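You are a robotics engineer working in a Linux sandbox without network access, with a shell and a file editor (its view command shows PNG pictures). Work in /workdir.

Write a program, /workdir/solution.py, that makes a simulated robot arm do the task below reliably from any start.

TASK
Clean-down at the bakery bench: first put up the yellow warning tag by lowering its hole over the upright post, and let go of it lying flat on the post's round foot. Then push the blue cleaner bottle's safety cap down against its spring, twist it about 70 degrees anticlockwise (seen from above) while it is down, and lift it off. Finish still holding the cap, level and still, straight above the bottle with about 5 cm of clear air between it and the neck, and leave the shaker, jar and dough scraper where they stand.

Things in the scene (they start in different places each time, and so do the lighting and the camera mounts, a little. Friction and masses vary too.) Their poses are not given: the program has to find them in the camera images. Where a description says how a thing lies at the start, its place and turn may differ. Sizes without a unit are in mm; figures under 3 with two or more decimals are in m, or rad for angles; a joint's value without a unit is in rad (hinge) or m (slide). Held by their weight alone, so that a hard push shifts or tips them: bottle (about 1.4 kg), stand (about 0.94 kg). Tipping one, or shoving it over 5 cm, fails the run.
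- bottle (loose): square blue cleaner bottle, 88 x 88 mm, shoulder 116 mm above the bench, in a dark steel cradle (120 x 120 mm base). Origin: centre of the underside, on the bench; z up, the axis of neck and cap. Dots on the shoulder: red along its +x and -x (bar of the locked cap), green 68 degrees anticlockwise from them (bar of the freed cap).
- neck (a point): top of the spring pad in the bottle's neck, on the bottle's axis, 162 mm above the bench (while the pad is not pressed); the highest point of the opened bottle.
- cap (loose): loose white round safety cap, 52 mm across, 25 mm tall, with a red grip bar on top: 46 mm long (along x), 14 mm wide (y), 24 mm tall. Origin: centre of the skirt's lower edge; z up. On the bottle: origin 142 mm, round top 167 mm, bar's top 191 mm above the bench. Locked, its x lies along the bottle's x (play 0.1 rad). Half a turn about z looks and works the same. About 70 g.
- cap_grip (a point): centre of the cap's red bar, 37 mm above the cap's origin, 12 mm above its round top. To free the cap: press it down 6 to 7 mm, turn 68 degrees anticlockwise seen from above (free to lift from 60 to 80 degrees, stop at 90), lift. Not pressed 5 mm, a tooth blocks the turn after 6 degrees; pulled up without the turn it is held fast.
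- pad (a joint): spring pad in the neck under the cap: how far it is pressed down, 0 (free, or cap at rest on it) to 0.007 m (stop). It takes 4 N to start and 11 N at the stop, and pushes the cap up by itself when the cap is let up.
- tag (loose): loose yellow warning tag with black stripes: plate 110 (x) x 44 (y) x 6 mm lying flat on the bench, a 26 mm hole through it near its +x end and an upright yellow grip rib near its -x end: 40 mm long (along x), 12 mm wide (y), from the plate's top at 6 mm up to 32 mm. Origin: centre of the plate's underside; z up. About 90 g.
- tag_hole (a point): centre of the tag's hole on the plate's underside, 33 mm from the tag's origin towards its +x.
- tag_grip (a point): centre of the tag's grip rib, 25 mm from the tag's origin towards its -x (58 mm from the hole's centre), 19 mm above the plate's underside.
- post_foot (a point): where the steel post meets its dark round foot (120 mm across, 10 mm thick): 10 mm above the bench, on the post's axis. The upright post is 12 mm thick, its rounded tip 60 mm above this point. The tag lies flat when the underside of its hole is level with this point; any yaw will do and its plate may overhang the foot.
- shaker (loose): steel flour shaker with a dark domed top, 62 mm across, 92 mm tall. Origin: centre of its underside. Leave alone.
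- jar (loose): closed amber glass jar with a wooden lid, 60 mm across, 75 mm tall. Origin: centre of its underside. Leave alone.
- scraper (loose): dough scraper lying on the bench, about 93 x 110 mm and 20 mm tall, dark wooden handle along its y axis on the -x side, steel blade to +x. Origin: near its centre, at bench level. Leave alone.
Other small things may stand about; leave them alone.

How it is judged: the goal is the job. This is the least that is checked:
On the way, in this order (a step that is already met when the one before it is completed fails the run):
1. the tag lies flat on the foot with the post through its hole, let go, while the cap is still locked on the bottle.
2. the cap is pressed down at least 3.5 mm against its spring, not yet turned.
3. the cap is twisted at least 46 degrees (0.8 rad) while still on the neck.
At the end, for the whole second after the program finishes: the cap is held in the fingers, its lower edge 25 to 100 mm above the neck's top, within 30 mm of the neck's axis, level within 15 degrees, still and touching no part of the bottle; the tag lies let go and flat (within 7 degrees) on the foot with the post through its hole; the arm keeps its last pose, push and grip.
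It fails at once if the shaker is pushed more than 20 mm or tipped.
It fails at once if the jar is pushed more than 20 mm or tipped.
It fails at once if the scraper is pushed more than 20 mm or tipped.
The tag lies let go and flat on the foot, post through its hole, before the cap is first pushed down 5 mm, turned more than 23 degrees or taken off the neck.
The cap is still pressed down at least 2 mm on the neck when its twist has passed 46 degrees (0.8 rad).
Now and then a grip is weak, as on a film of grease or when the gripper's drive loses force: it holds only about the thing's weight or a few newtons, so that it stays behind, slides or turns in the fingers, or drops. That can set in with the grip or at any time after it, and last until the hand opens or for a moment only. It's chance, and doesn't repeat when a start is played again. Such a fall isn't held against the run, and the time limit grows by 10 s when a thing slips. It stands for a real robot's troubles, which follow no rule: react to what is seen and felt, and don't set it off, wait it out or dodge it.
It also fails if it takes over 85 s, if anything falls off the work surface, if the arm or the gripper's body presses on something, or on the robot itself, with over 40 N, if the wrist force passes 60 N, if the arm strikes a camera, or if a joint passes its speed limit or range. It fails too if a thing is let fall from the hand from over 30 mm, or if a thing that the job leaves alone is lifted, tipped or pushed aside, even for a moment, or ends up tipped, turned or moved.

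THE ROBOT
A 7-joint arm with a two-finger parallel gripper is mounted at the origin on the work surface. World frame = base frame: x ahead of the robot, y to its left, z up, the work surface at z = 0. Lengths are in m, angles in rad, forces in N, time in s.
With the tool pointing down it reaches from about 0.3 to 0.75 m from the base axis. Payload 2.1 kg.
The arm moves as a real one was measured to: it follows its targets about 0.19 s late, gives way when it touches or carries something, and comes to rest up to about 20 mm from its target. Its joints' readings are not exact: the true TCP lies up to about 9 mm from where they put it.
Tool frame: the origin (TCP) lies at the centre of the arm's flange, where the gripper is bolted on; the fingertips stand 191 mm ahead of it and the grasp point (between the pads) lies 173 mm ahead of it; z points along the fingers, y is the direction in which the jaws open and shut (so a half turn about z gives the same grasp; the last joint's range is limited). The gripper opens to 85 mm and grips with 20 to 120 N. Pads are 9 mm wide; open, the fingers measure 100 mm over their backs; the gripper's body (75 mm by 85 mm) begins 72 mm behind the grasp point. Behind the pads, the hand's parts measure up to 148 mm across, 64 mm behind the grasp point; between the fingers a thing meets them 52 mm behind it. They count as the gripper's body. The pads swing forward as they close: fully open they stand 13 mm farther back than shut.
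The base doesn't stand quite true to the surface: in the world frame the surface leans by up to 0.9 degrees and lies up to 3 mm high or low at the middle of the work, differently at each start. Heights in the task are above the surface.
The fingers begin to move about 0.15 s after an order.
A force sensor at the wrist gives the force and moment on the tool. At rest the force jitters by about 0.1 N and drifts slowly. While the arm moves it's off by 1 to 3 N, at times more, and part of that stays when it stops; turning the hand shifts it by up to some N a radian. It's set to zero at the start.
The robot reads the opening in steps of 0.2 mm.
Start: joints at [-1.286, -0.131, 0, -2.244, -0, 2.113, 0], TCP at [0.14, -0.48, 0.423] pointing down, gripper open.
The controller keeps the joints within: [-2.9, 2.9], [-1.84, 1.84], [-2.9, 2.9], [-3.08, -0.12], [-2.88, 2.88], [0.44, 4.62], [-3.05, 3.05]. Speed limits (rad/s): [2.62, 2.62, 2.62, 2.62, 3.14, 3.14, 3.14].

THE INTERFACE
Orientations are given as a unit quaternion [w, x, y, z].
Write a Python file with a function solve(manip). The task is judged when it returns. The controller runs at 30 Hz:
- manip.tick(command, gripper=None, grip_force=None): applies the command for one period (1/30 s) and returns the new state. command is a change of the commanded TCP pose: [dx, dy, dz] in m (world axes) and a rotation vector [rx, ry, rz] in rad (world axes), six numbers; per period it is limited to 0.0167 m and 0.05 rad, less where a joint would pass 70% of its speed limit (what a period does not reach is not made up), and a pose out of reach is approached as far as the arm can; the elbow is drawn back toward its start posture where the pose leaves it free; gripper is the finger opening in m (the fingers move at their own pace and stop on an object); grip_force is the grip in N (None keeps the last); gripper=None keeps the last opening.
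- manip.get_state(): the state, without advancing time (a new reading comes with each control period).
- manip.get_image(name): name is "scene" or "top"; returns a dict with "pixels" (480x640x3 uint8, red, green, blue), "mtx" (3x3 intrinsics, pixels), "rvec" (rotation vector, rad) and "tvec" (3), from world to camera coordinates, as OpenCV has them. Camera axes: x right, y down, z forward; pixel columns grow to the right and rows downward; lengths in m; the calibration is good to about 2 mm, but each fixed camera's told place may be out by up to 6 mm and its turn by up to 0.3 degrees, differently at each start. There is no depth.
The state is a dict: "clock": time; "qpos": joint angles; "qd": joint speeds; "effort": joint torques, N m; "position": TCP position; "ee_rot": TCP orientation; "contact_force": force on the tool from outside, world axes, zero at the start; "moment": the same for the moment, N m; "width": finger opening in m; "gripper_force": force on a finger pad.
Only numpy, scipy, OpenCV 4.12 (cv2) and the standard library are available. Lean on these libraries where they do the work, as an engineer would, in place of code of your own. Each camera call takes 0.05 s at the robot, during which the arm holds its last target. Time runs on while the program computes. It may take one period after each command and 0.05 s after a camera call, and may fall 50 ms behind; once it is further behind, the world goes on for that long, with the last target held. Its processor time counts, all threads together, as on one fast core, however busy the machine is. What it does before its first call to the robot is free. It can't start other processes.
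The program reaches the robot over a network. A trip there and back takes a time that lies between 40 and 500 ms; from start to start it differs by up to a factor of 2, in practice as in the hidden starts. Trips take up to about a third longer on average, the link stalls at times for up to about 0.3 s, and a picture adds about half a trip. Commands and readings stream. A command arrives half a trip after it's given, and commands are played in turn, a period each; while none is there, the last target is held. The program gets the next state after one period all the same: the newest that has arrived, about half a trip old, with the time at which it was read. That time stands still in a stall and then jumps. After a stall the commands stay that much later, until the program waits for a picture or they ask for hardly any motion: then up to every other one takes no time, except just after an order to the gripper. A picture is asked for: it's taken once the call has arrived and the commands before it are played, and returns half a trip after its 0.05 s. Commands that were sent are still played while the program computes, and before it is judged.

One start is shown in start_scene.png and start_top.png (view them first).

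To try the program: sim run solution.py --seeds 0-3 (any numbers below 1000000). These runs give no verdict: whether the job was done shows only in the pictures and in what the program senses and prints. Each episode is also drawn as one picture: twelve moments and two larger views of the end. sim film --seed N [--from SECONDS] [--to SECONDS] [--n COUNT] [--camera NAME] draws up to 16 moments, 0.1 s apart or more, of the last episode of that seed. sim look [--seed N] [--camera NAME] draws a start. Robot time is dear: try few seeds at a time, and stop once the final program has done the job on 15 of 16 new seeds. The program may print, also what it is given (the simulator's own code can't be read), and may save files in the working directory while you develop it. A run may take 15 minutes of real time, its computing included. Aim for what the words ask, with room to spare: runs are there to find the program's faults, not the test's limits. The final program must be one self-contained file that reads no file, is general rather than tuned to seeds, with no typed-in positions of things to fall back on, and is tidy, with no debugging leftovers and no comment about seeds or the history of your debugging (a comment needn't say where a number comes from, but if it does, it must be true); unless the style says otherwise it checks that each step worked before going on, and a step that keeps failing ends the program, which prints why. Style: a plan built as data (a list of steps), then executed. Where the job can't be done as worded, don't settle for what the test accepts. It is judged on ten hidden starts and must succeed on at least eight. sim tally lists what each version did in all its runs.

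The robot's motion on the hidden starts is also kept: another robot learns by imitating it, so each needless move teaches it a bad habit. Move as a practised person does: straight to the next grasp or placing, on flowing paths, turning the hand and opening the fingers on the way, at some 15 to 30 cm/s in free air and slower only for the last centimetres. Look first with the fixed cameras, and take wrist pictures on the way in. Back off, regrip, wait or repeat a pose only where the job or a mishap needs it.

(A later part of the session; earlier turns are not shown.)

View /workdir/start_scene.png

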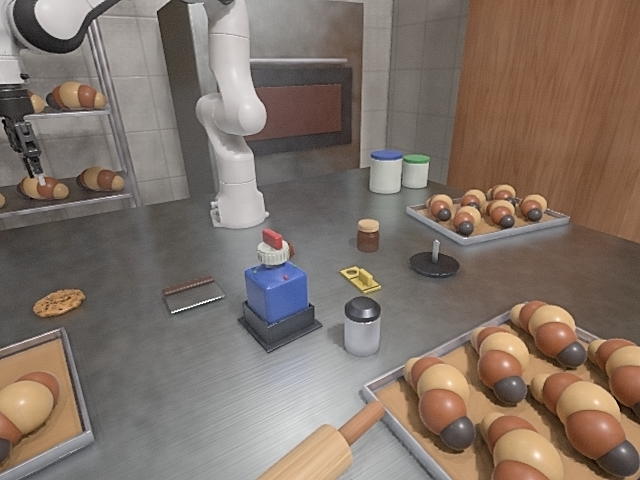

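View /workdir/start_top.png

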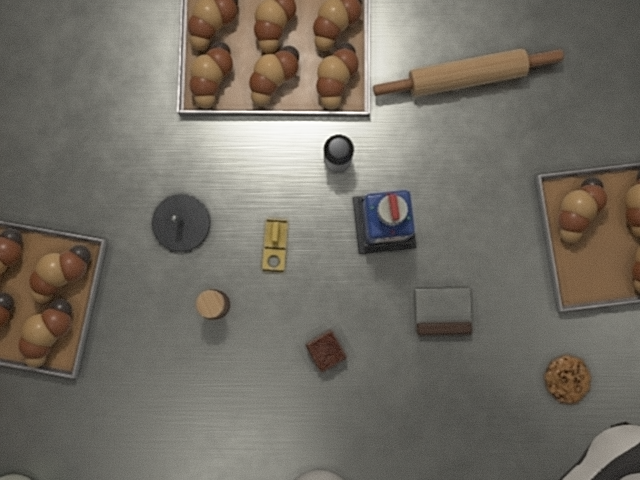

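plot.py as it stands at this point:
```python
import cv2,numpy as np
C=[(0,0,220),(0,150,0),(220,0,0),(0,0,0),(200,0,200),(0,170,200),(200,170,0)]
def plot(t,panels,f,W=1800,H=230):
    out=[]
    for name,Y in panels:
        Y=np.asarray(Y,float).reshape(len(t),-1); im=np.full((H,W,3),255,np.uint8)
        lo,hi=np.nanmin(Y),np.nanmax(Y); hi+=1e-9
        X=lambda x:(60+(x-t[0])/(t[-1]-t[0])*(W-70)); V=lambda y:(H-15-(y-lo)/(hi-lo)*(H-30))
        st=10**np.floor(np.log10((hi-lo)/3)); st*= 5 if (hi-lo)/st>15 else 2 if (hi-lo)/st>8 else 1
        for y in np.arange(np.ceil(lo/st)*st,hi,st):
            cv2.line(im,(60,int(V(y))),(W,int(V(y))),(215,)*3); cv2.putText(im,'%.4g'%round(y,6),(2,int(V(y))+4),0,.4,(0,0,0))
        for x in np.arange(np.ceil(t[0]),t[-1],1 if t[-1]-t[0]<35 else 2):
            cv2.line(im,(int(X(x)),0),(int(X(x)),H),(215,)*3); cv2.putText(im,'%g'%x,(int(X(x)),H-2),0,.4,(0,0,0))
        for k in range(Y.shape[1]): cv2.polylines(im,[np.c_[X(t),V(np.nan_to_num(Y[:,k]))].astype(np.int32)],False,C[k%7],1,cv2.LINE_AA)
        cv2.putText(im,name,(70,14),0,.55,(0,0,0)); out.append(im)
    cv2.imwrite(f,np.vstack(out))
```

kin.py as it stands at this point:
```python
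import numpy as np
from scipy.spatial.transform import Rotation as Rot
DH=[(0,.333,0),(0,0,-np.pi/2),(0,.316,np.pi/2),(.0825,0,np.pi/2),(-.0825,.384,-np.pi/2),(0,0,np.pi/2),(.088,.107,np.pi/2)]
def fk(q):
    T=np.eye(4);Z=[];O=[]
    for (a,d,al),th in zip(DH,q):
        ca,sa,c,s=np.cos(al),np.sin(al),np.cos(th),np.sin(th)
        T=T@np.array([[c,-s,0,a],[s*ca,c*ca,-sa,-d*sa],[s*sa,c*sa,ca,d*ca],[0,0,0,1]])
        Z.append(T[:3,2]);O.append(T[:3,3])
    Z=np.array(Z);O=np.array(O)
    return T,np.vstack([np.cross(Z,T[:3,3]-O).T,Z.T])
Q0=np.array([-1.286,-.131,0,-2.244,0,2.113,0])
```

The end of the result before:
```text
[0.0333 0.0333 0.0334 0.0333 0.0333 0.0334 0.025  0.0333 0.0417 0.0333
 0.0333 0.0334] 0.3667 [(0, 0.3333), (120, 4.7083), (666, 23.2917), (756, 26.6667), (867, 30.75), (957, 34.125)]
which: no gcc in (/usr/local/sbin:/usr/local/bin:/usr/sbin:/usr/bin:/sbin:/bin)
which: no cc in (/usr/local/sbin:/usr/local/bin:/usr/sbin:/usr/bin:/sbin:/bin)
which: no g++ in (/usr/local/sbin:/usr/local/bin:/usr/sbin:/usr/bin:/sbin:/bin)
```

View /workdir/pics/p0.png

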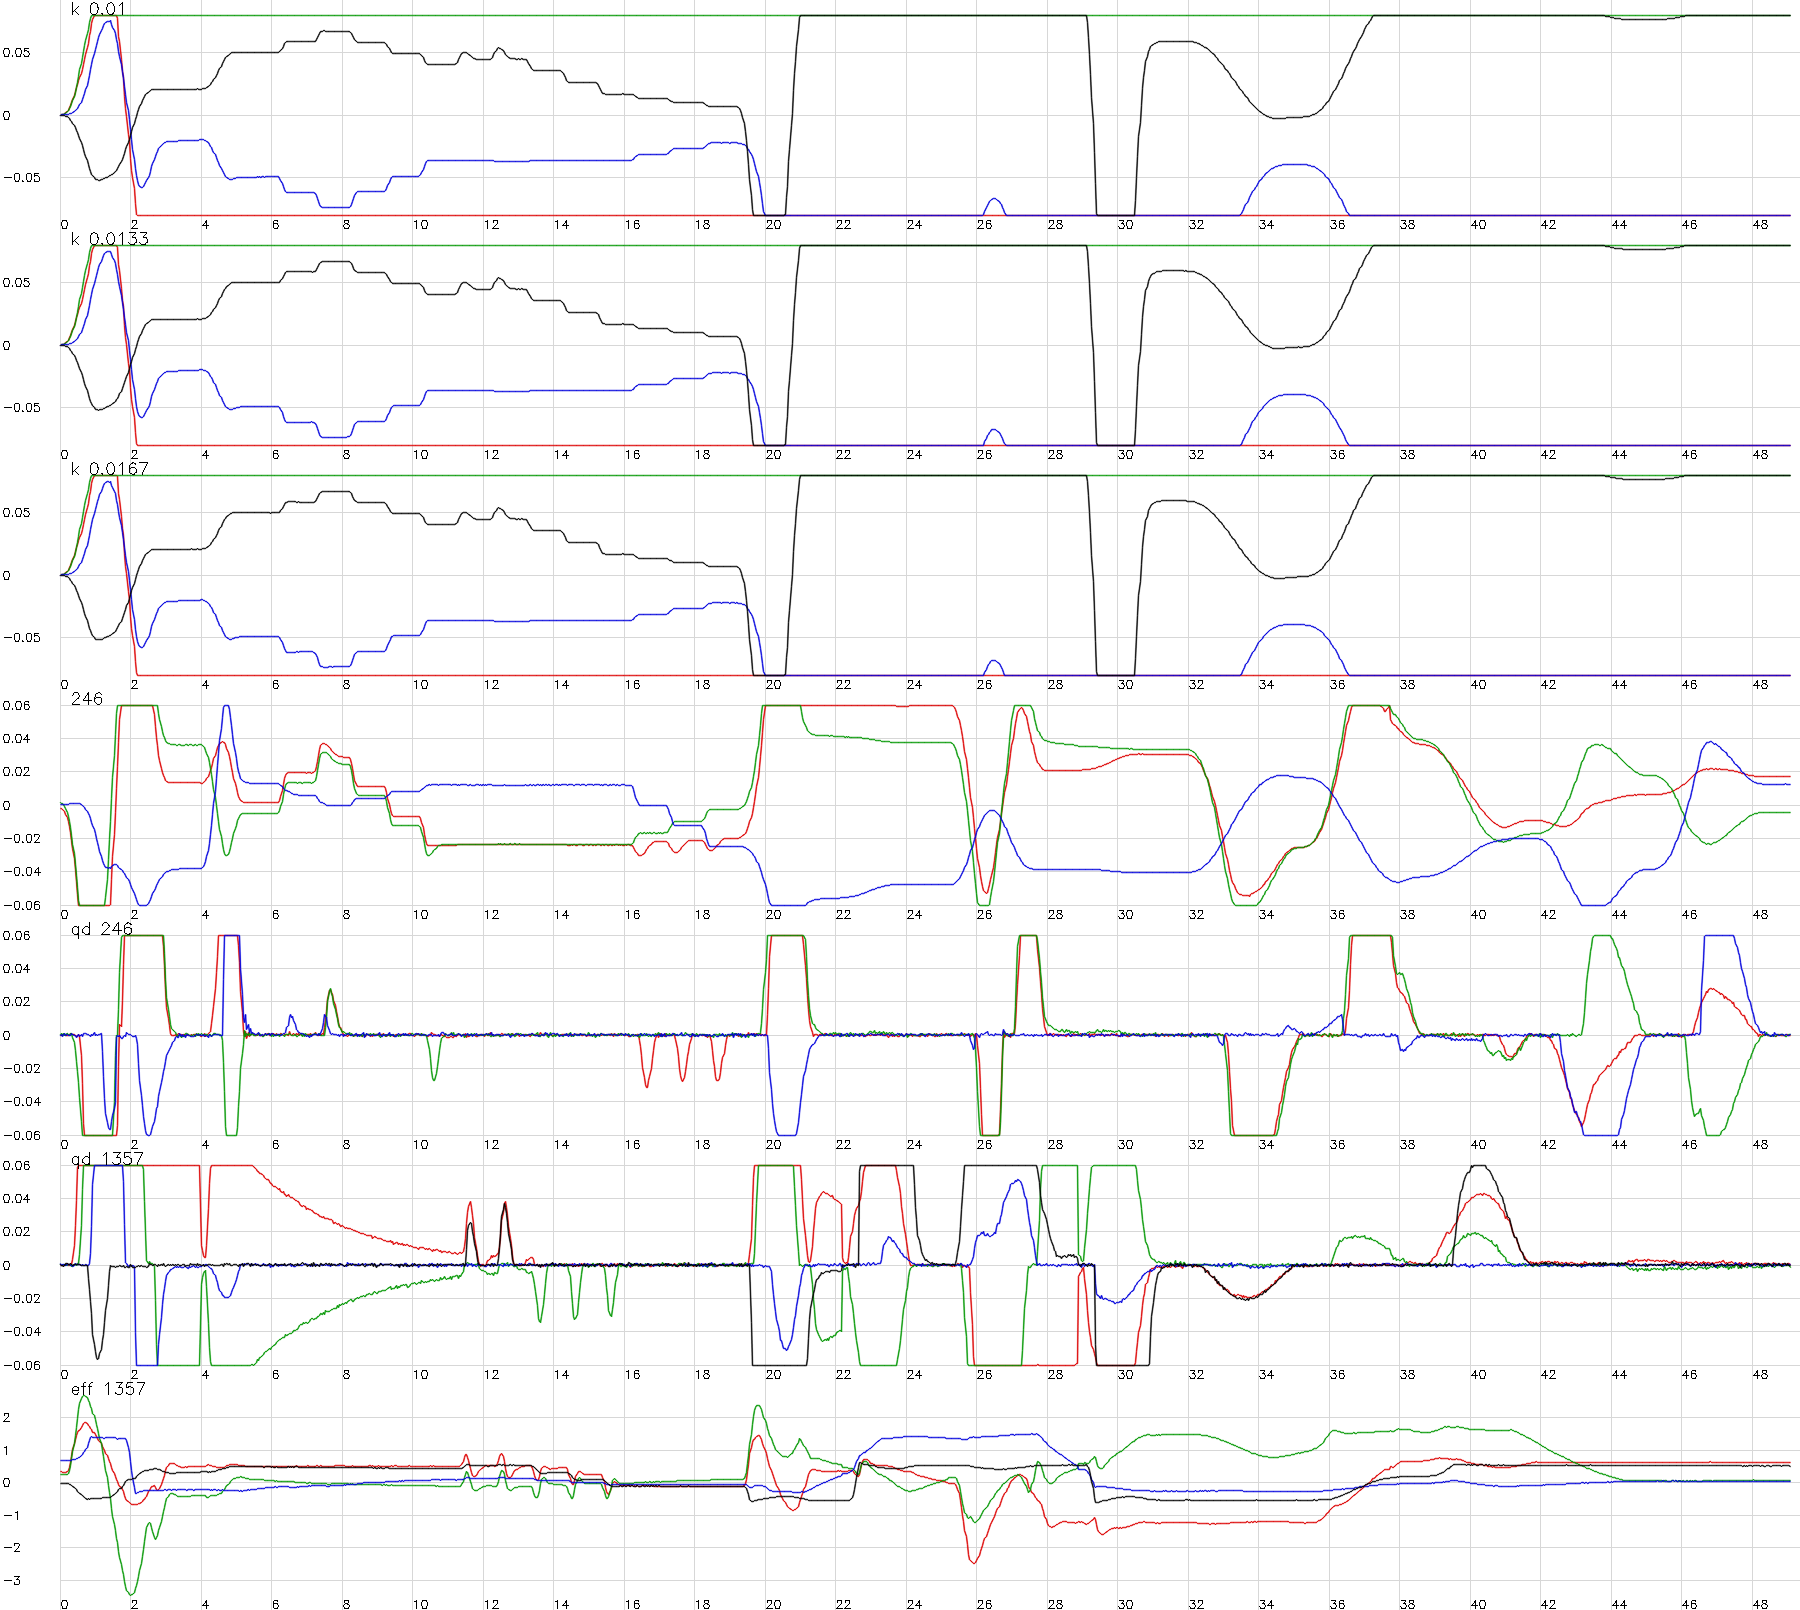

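```bash
cd /workdir; cat > t.py <<'E'
import pickle,numpy as np
from plot import plot; from kin import *
from scipy.optimize import least_squares
log,ims=pickle.load(open(f'data/id0.pkl','rb'))
c=np.array([l[0] for l in log]); g=lambda k:np.array([l[1][k] for l in log])
clk=g('clock'); q=g('qpos'); qd=g('qd')
c=c+np.array([0,0,-0.00042,0])
Rc=(Rot.from_rotvec(np.outer(c[:,3],[0,0,1]))*Rot.from_rotvec([np.pi,0,0])).as_matrix()
import cv2
def targets(k):
    Q=Q0.copy(); out=[]
    for i in range(len(c)):
        T,J=fk(Q); N=np.eye(7)-np.linalg.pinv(J)@J; Q=Q+N@((Q0-Q)*k)
        for _ in range(2):
            T,J=fk(Q)
            Q=Q+np.linalg.pinv(J)@np.r_[c[i,:3]-T[:3,3],cv2.Rodrigues(Rc[i]@T[:3,:3].T)[0].ravel()]
        out.append(Q)
    return np.array(out)
t=np.arange(len(c))/30
P=[]
for k in (0.02,0.025,0.03):
    Qd=targets(np.array([0,0,k,0,0,0,0])); P.append(('k %g'%k,np.clip((Qd-q)[:,[0,2,4,6]],-.08,.08)))
    if k==.025: Q2=Qd
P.append(('246',np.clip((Q2-q)[:,[1,3,5]],-.06,.06)))
P.append(('qd 246',np.clip(qd[:,[1,3,5]],-.06,.06)))
P.append(('qd 1357',np.clip(qd[:,[0,2,4,6]],-.06,.06)))
P.append(('eff 1357',g('effort')[:,[0,2,4,6]]))
plot(t,P,'pics/p0.png')
E
python3 t.py
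```

View /workdir/pics/p0.png

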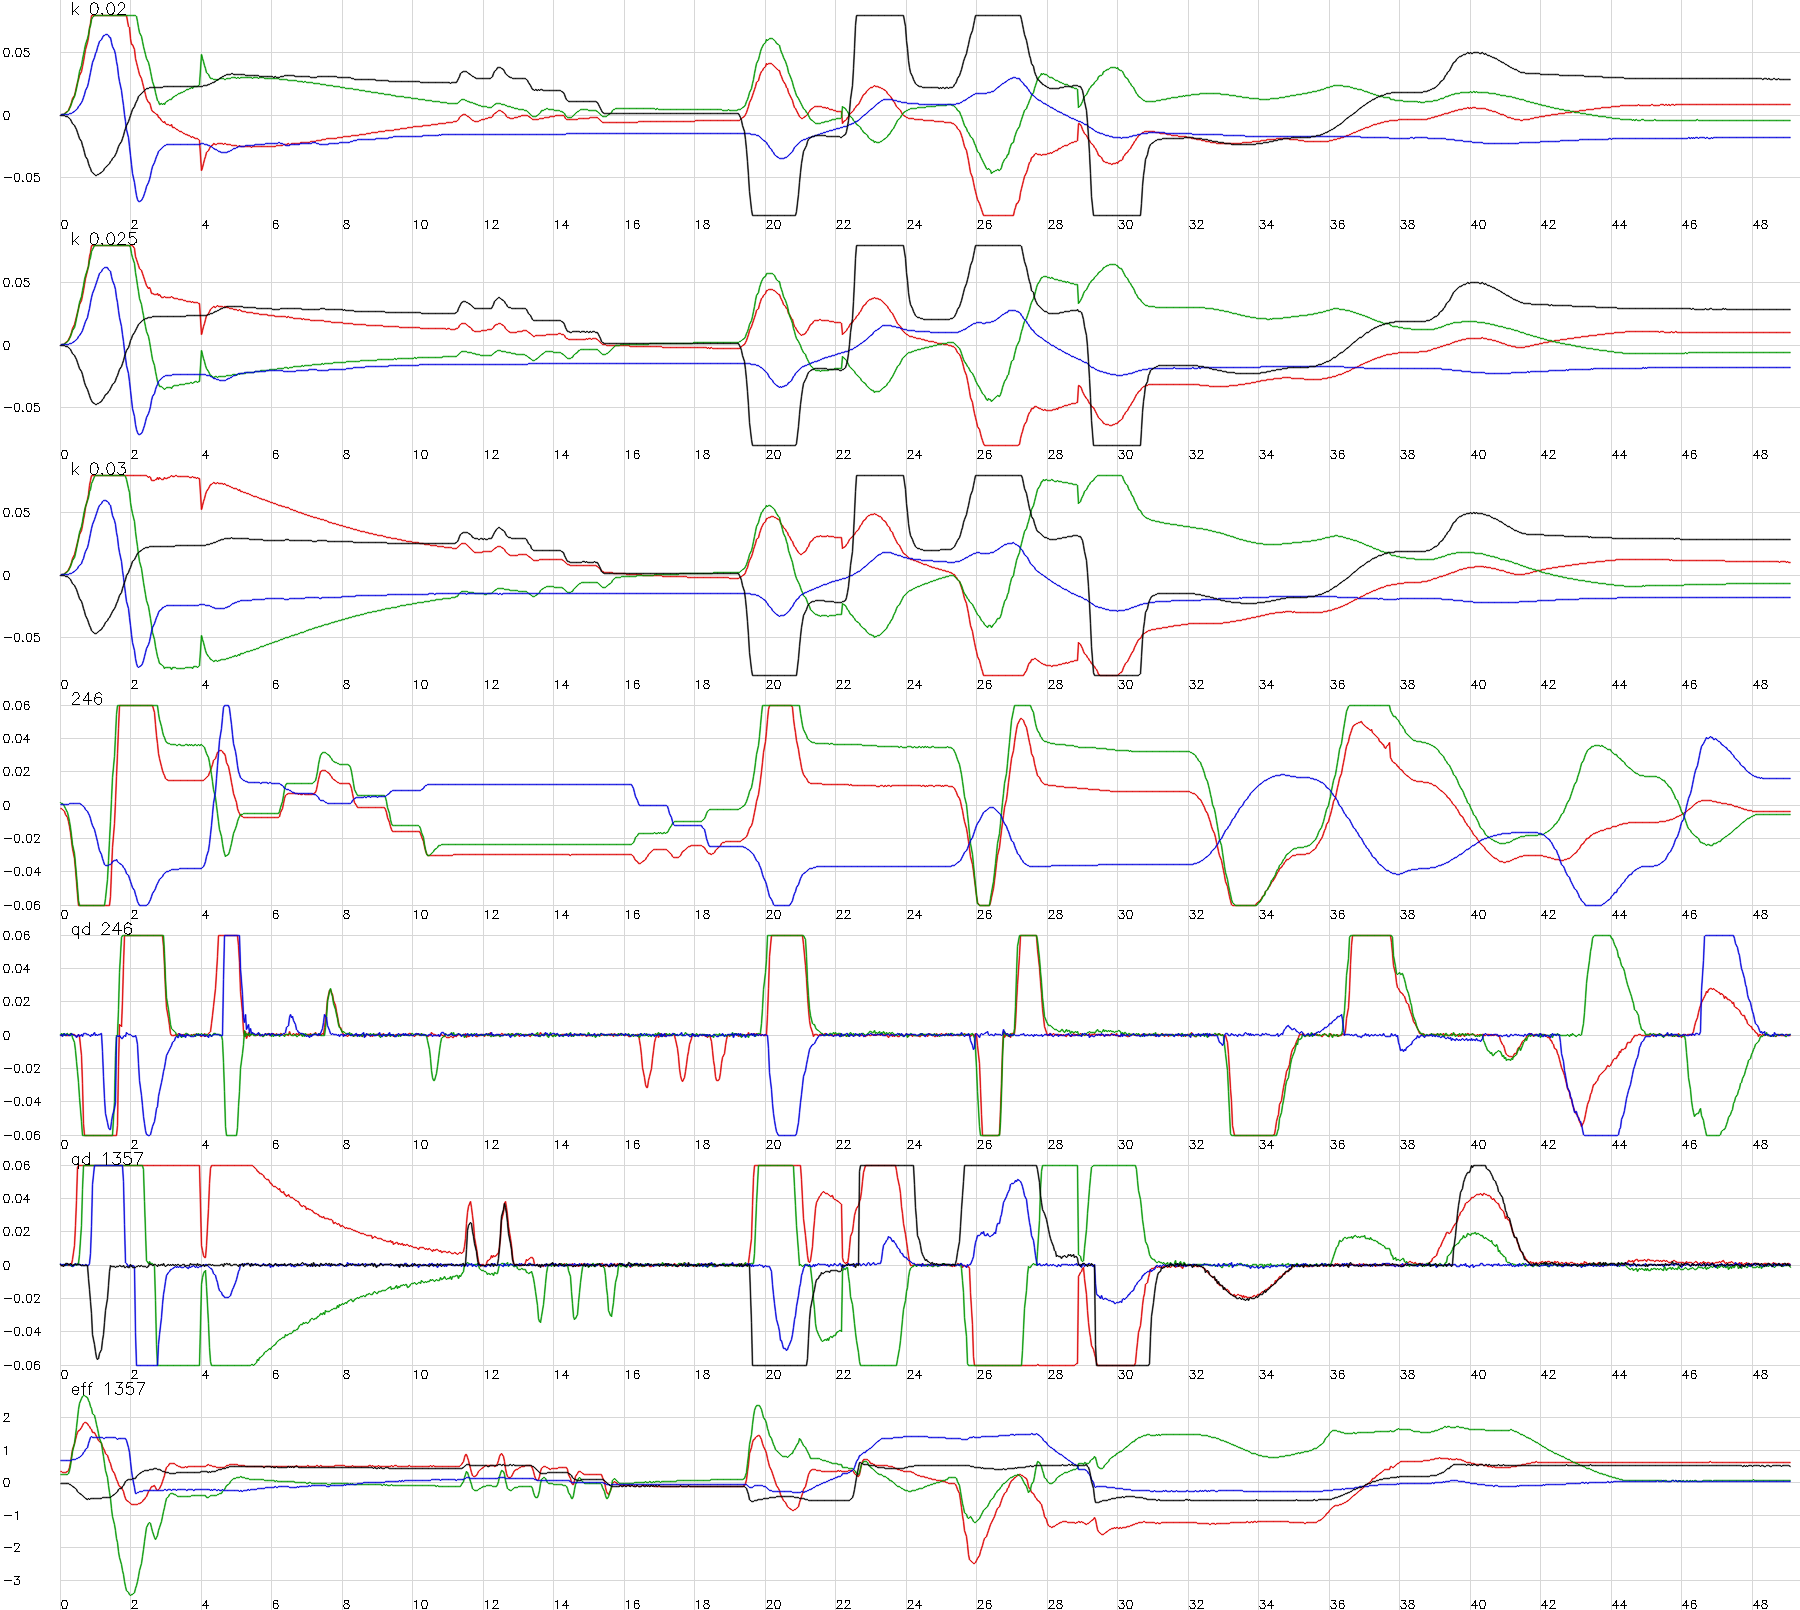

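```bash
cd /workdir; cat > fit.py <<'E'
import pickle,numpy as np,cv2
from plot import plot; from kin import *
from scipy.optimize import least_squares
np.set_printoptions(precision=4,suppress=True,linewidth=170)
log,ims=pickle.load(open(f'data/id0.pkl','rb'))
c=np.array([l[0] for l in log]); g=lambda k:np.array([l[1][k] for l in log])
clk=g('clock'); q=g('qpos'); qd=g('qd'); eff=g('effort')
c=c+np.array([0,0,-0.00042,0]); n=len(c)
Rc=(Rot.from_rotvec(np.outer(c[:,3],[0,0,1]))*Rot.from_rotvec([np.pi,0,0])).as_matrix()
def targets(k):
    Q=Q0.copy(); out=[]
    for i in range(len(c)):
        T,J=fk(Q); Jp=np.linalg.pinv(J); N=np.eye(7)-Jp@J; Q=Q+N@((Q0-Q)*k)
        for _ in range(2):
            T,J=fk(Q)
            Q=Q+np.linalg.pinv(J)@np.r_[c[i,:3]-T[:3,3],cv2.Rodrigues(Rc[i]@T[:3,:3].T)[0].ravel()]
        out.append(Q)
    return np.array(out)
def frames(q):
    T=np.eye(4);o=[]
    for (a,d,al),th in zip(DH,q):
        ca,sa,c,s=np.cos(al),np.sin(al),np.cos(th),np.sin(th)
        T=T@np.array([[c,-s,0,a],[s*ca,c*ca,-sa,-d*sa],[s*sa,c*sa,ca,d*ca],[0,0,0,1]]);o.append(T)
    return o
def greg(q):
    F=frames(q); Y=np.zeros((7,7,4))
    for l in range(7):
        for j in range(l+1):
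            z=F[j][:3,2]; Y[j,l,0]=np.cross(z,F[l][:3,3]-F[j][:3,3])[2]
            Y[j,l,1:]=np.cross(z,F[l][:3,:3].T)[:,2]
    return Y.reshape(7,28)*9.81
G=np.array([greg(x) for x in q]); Js=np.array([fk(x)[1] for x in q])
A=np.einsum('nai,naj->nij',Js[:,:3],Js[:,:3]);B=np.einsum('nai,naj->nij',Js[:,3:],Js[:,3:])
ok=np.ones(n,bool)
for i in ims: ok[max(i[0]-2,0):i[0]+12]=False
ok[1120:1140]=False
def lin(Qd,dl):
    i=np.arange(n); off=clk-i/30; import scipy.ndimage as nd; ti=i+(off-nd.median_filter(off,21))*30-dl
    E=np.array([np.interp(ti,i,Qd[:,j]) for j in range(7)]).T-q
    mv=lambda M,v:np.einsum('nij,nj->ni',M,v)[:,:,None]
    X=np.concatenate([E[:,:,None]*np.eye(7),mv(A,E),mv(B,E),-qd[:,:,None]*np.eye(7),-mv(A,qd),-mv(B,qd),G],2)
    w=np.linalg.lstsq(X[ok].reshape(-1,46),eff[ok].ravel(),rcond=1e-8)[0]
    return w,X,(eff-X@w),E
cache={}
def res(p):
    k=tuple(p[:7])
    if k not in cache: cache[k]=targets(np.array(k)/100)
    return lin(cache[k],p[7])[2][ok].ravel()
r=least_squares(res,[0,0,2.3,0,0,0,0,4.5],diff_step=None,x_scale=1,max_nfev=12,jac=lambda p:np.array([(res(p+np.eye(8)[i]*.01)-res(p))/.01 for i in range(8)]).T)
print(r.x); Qd=targets(r.x[:7]/100); w,X,R,E=lin(Qd,r.x[7]); print(w[:18],R[ok].std(0))
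tau=X[:,:,:18]@w[:18]
for j in range(7):
    print(j,[ (np.percentile(tau[ok&(s*qd[:,j]>.01)&(s*qd[:,j]<.15),j],[20,50,80])) for s in (1,-1)])
t=np.arange(n)/30
plot(t,[('res',R*ok[:,None])]+[('tau, qd %d'%j,np.c_[np.clip(tau[:,j],-3,3),np.clip(qd[:,j]*20,-1,1)]) for j in range(7)],'pics/p0.png')
pickle.dump((Qd,w,tau,E,ok),open('data/fit.pkl','wb'))
E
time python3 fit.py
```

View /workdir/pics/p0.png

```text
[ -0.0017  -0.4619   2.4311 -55.6175  -7.5093 230.9995   0.0141   4.82  ]
[ 33.2536  27.7238  58.6571  24.3722  35.0459  25.4759  10.7754 417.1652  12.6769   2.9455   5.9302   5.551    5.2535   3.3191   2.5097   1.2008  44.012    1.7862] [0.0773 0.0402 0.0844 0.0318 0.0265 0.013  0.0247]
0 [array([0.4023, 0.4387, 0.5948]), array([-1.4195, -1.3108, -1.1848])]
1 [array([-0.838 , -0.6568, -0.1452]), array([-3.2962, -3.005 , -2.766 ])]
2 [array([1.2997, 1.4098, 1.495 ]), array([-0.3328, -0.2279, -0.1969])]
3 [array([2.2016, 2.2596, 2.317 ]), array([0.2552, 0.3166, 0.3998])]
4 [array([0.6359, 0.6949, 0.776 ]), array([-0.9622, -0.9338, -0.7902])]
5 [array([0.648 , 0.6542, 0.6633]), array([-0.7778, -0.7529, -0.7382])]
6 [array([0.511 , 0.5468, 0.5515]), array([-0.4794, -0.4763, -0.4655])]

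real	2m29.833s
user	3m5.042s
sys	0m1.919s
```

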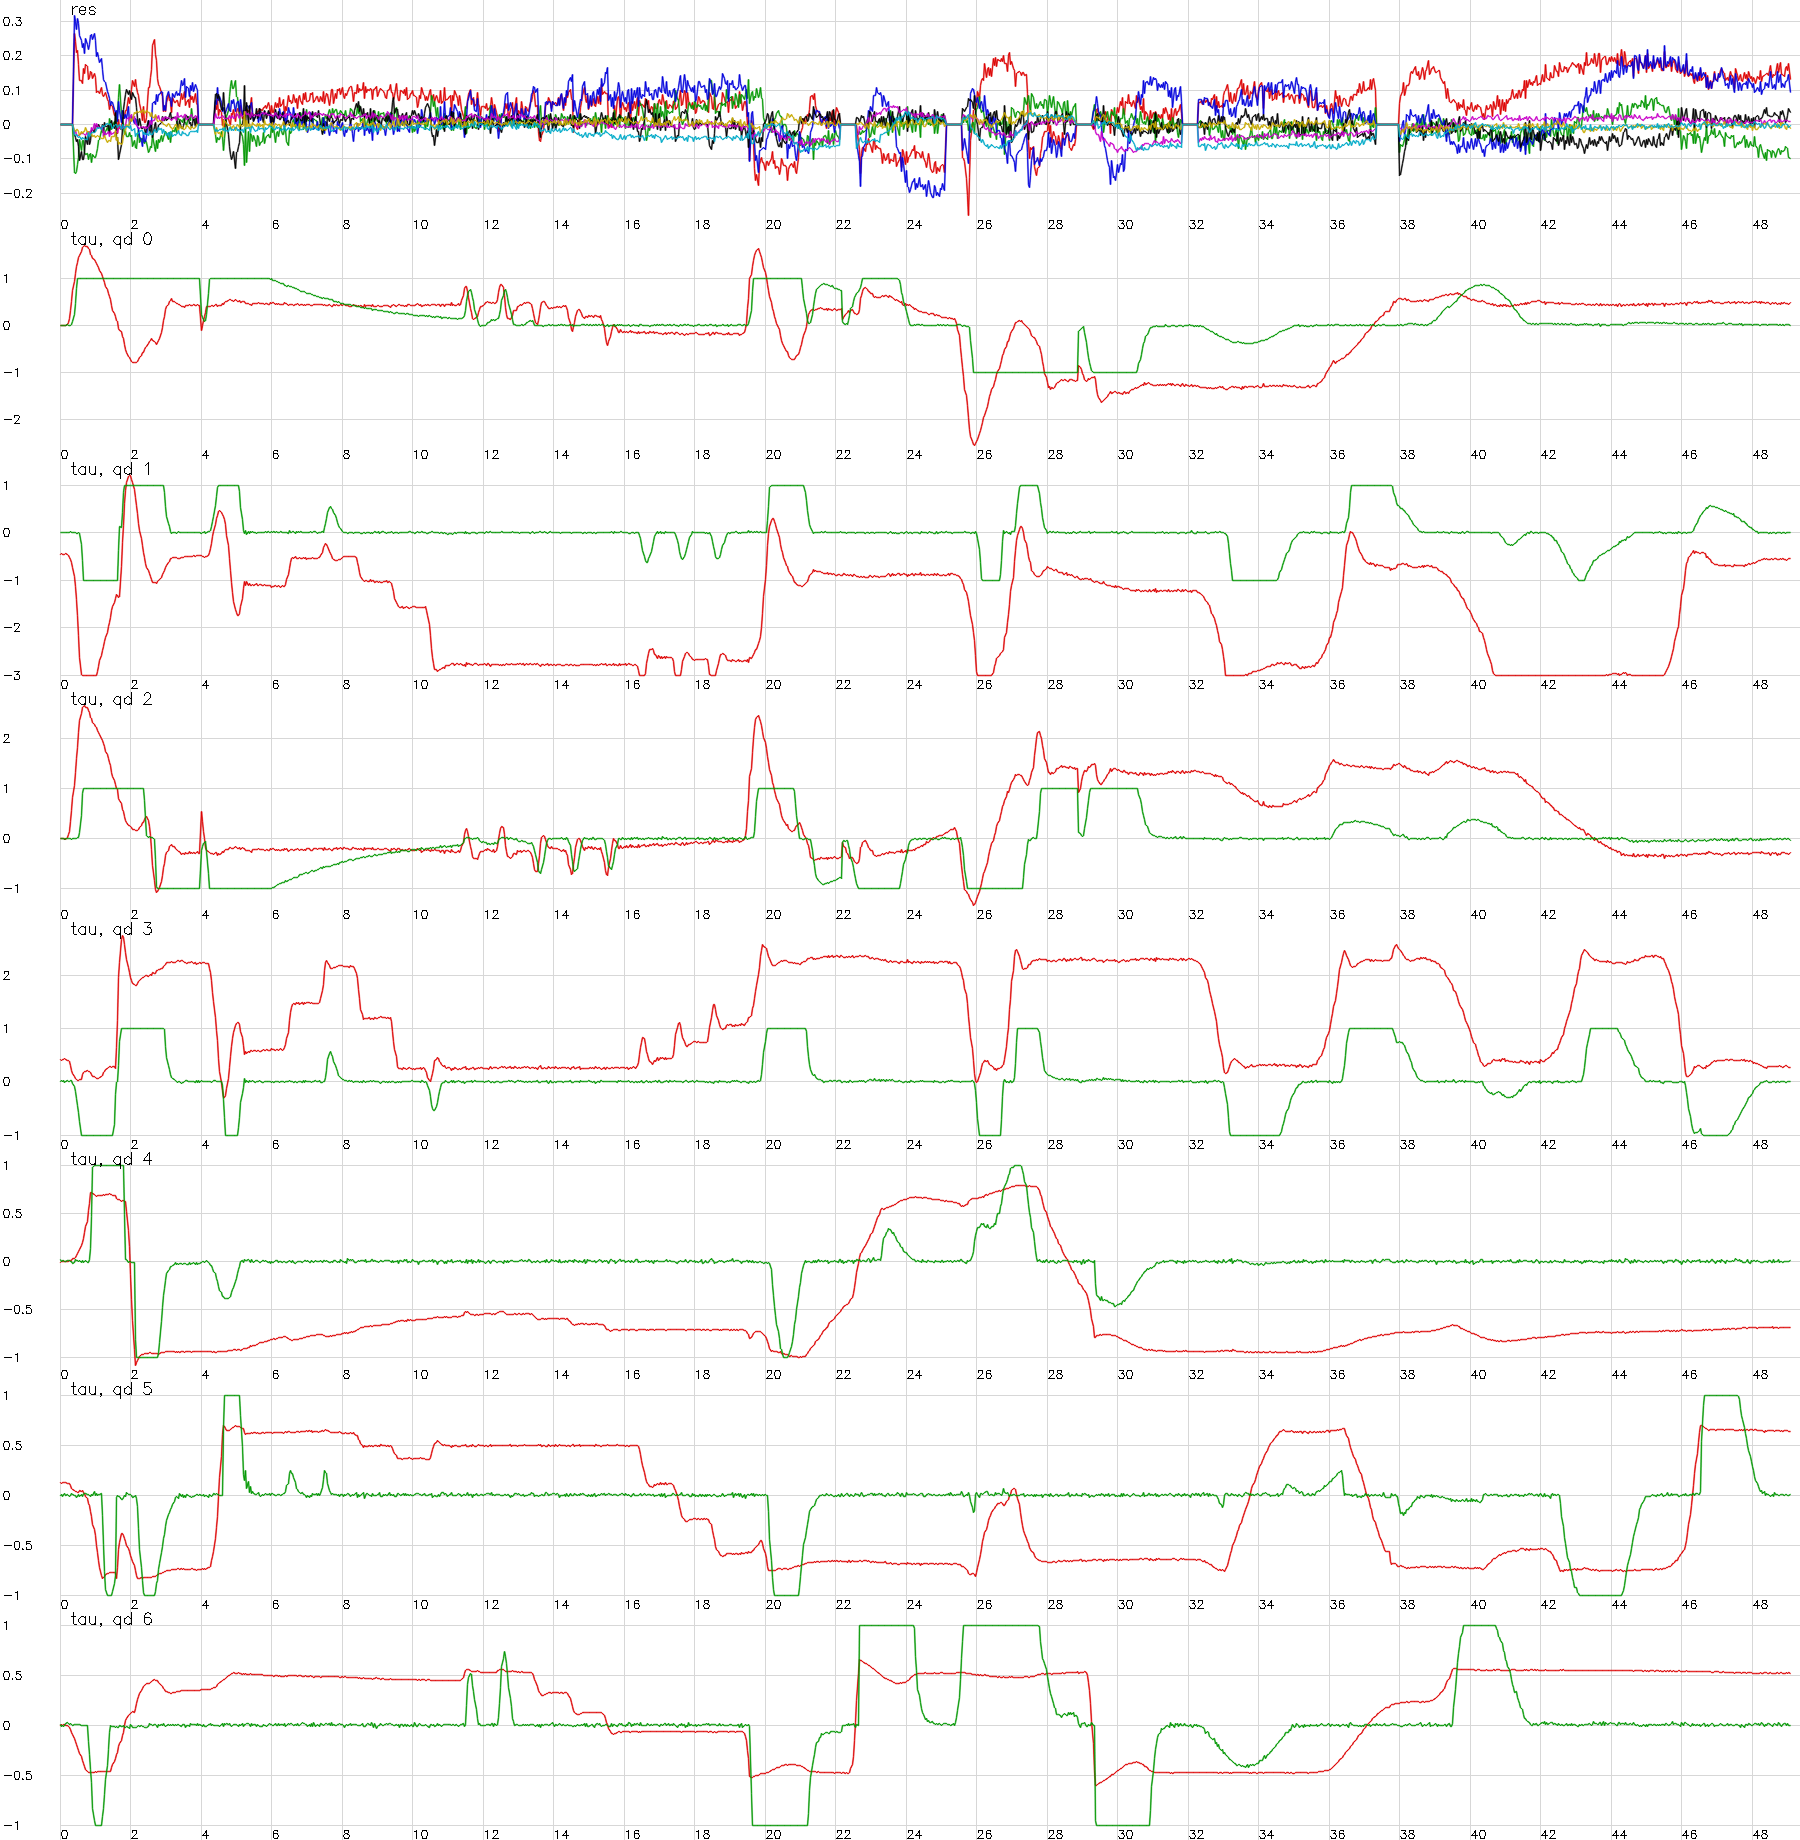

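```bash
cd /workdir; cat > arm_model.py <<'E'
"""Offline stand-in for the arm (free air), fitted to the logged run."""
import numpy as np,cv2
from kin import *
KQ=np.array([40,30,50,25,35,25,10.]);KX=np.array([400]*3+[15]*3);DQ=np.array([4,6,5,5,3,2,1.]);DX=np.array([37]*3+[2]*3)
B=np.array([-.41,-1.8,.58,1.28,-.12,-.05,.03]);F=np.array([.88,1.15,.82,.98,.81,.7,.51])
MS=[2.93,2.94,2.24,2.61,2.33,1.82,1.7];CM=[(0,0,-.03),(0,-.07,.01),(.04,.02,-.02),(-.046,.063,0),(0,.03,-.1),(.06,-.04,-.01),(0,0,.03)]
def mass(q):
    T=np.eye(4);Z=[];O=[];M=np.eye(7)*.12
    for l,((a,d,al),th) in enumerate(zip(DH,q)):
        ca,sa,c,s=np.cos(al),np.sin(al),np.cos(th),np.sin(th)
        T=T@np.array([[c,-s,0,a],[s*ca,c*ca,-sa,-d*sa],[s*sa,c*sa,ca,d*ca],[0,0,0,1]])
        Z.append(T[:3,2]);O.append(T[:3,3]);p=T[:3,:3]@CM[l]+T[:3,3]
        Jv=np.cross(Z,p-np.array(O));z=np.array(Z);M[:l+1,:l+1]+=MS[l]*Jv@Jv.T+.012*z@z.T
    return M
class Fake:
    def __init__(s,delay=3,fs=1):
        s.q=Q0.copy();s.v=np.zeros(7);s.Q=Q0.copy();s.T=fk(Q0)[0];s.t=0;s.hist=[];s.delay=delay;s.fr=np.zeros(7);s.fs=fs;s.Qs=[Q0]*2
        for _ in range(20): s.step()
    def step(s):
        T,J=fk(s.q);K=np.diag(KQ)+J.T@(KX[:,None]*J);D=np.diag(DQ)+J.T@(DX[:,None]*J);M=mass(s.q);h=1/120
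        A=np.linalg.inv(M+h*D); s.Qs=s.Qs[1:]+[s.Q]
        for k in range(4):
            v=A@(M@s.v+h*(K@(s.Qs[0]-s.q)-B+s.fr))
            for it in range(6):
                for j in range(7):
                    n=min(max(s.fr[j]-v[j]/(h*A[j,j]),-F[j]*s.fs),F[j]*s.fs);v=v+A[:,j]*h*(n-s.fr[j]);s.fr[j]=n
            s.v=v;s.q=s.q+h*v
        s.t+=1/30;T=fk(s.q)[0]
        s.hist.append(dict(clock=s.t,qpos=s.q.copy(),qd=s.v.copy(),position=T[:3,3],ee_rot=Rot.from_matrix(T[:3,:3]).as_quat(scalar_first=True),contact_force=np.zeros(3),moment=np.zeros(3),width=.085,gripper_force=0,effort=np.zeros(7)))
    def get_state(s): return s.hist[-1-s.delay]
    def tick(s,c,gripper=None,grip_force=None):
        c=np.array(c,float); assert np.linalg.norm(c[:3])<.0168 and np.linalg.norm(c[3:])<.0501
        s.T=s.T.copy();s.T[:3,3]+=c[:3];s.T[:3,:3]=cv2.Rodrigues(c[3:])[0]@s.T[:3,:3]
        Q=s.Q;T,J=fk(Q);Q=Q-(np.eye(7)-np.linalg.pinv(J)@J)[:,2]*Q[2]*.024
        for _ in range(2):
            T,J=fk(Q);Q=Q+np.linalg.pinv(J)@np.r_[s.T[:3,3]-T[:3,3],cv2.Rodrigues(s.T[:3,:3]@T[:3,:3].T)[0].ravel()]
        s.Q=Q;s.step();return s.get_state()
if __name__=='__main__':
    import pickle;from plot import plot
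    log,ims=pickle.load(open('data/id0.pkl','rb'));m=Fake(3);cur=np.array([0.1405,-0.48,0.423,-1.286]);P=[]
    for i,(c,st) in enumerate(log):
        if i in [x[0] for x in ims]:
            for _ in range(11): m.step()
        d=c-cur;cur=c;s=m.tick([*d[:3],0,0,d[3]])
        P.append(np.r_[(s['position']-st['position'])*1e3,np.degrees((Rot.from_quat(s['ee_rot'],scalar_first=True)*Rot.from_quat(st['ee_rot'],scalar_first=True).inv()).as_rotvec())])
    P=np.array(P);print(np.median(abs(P),0));plot(np.arange(len(P))/30,[('mm',P[:,:3]),('deg',P[:,3:])],'pics/p0.png')
E
time python3 arm_model.py
```

View /workdir/pics/p0.png

```text
[0.26675185 0.20020441 0.47903925 0.05075878 0.03029184 0.07606295]

real	0m9.628s
user	0m9.830s
sys	0m0.291s
```

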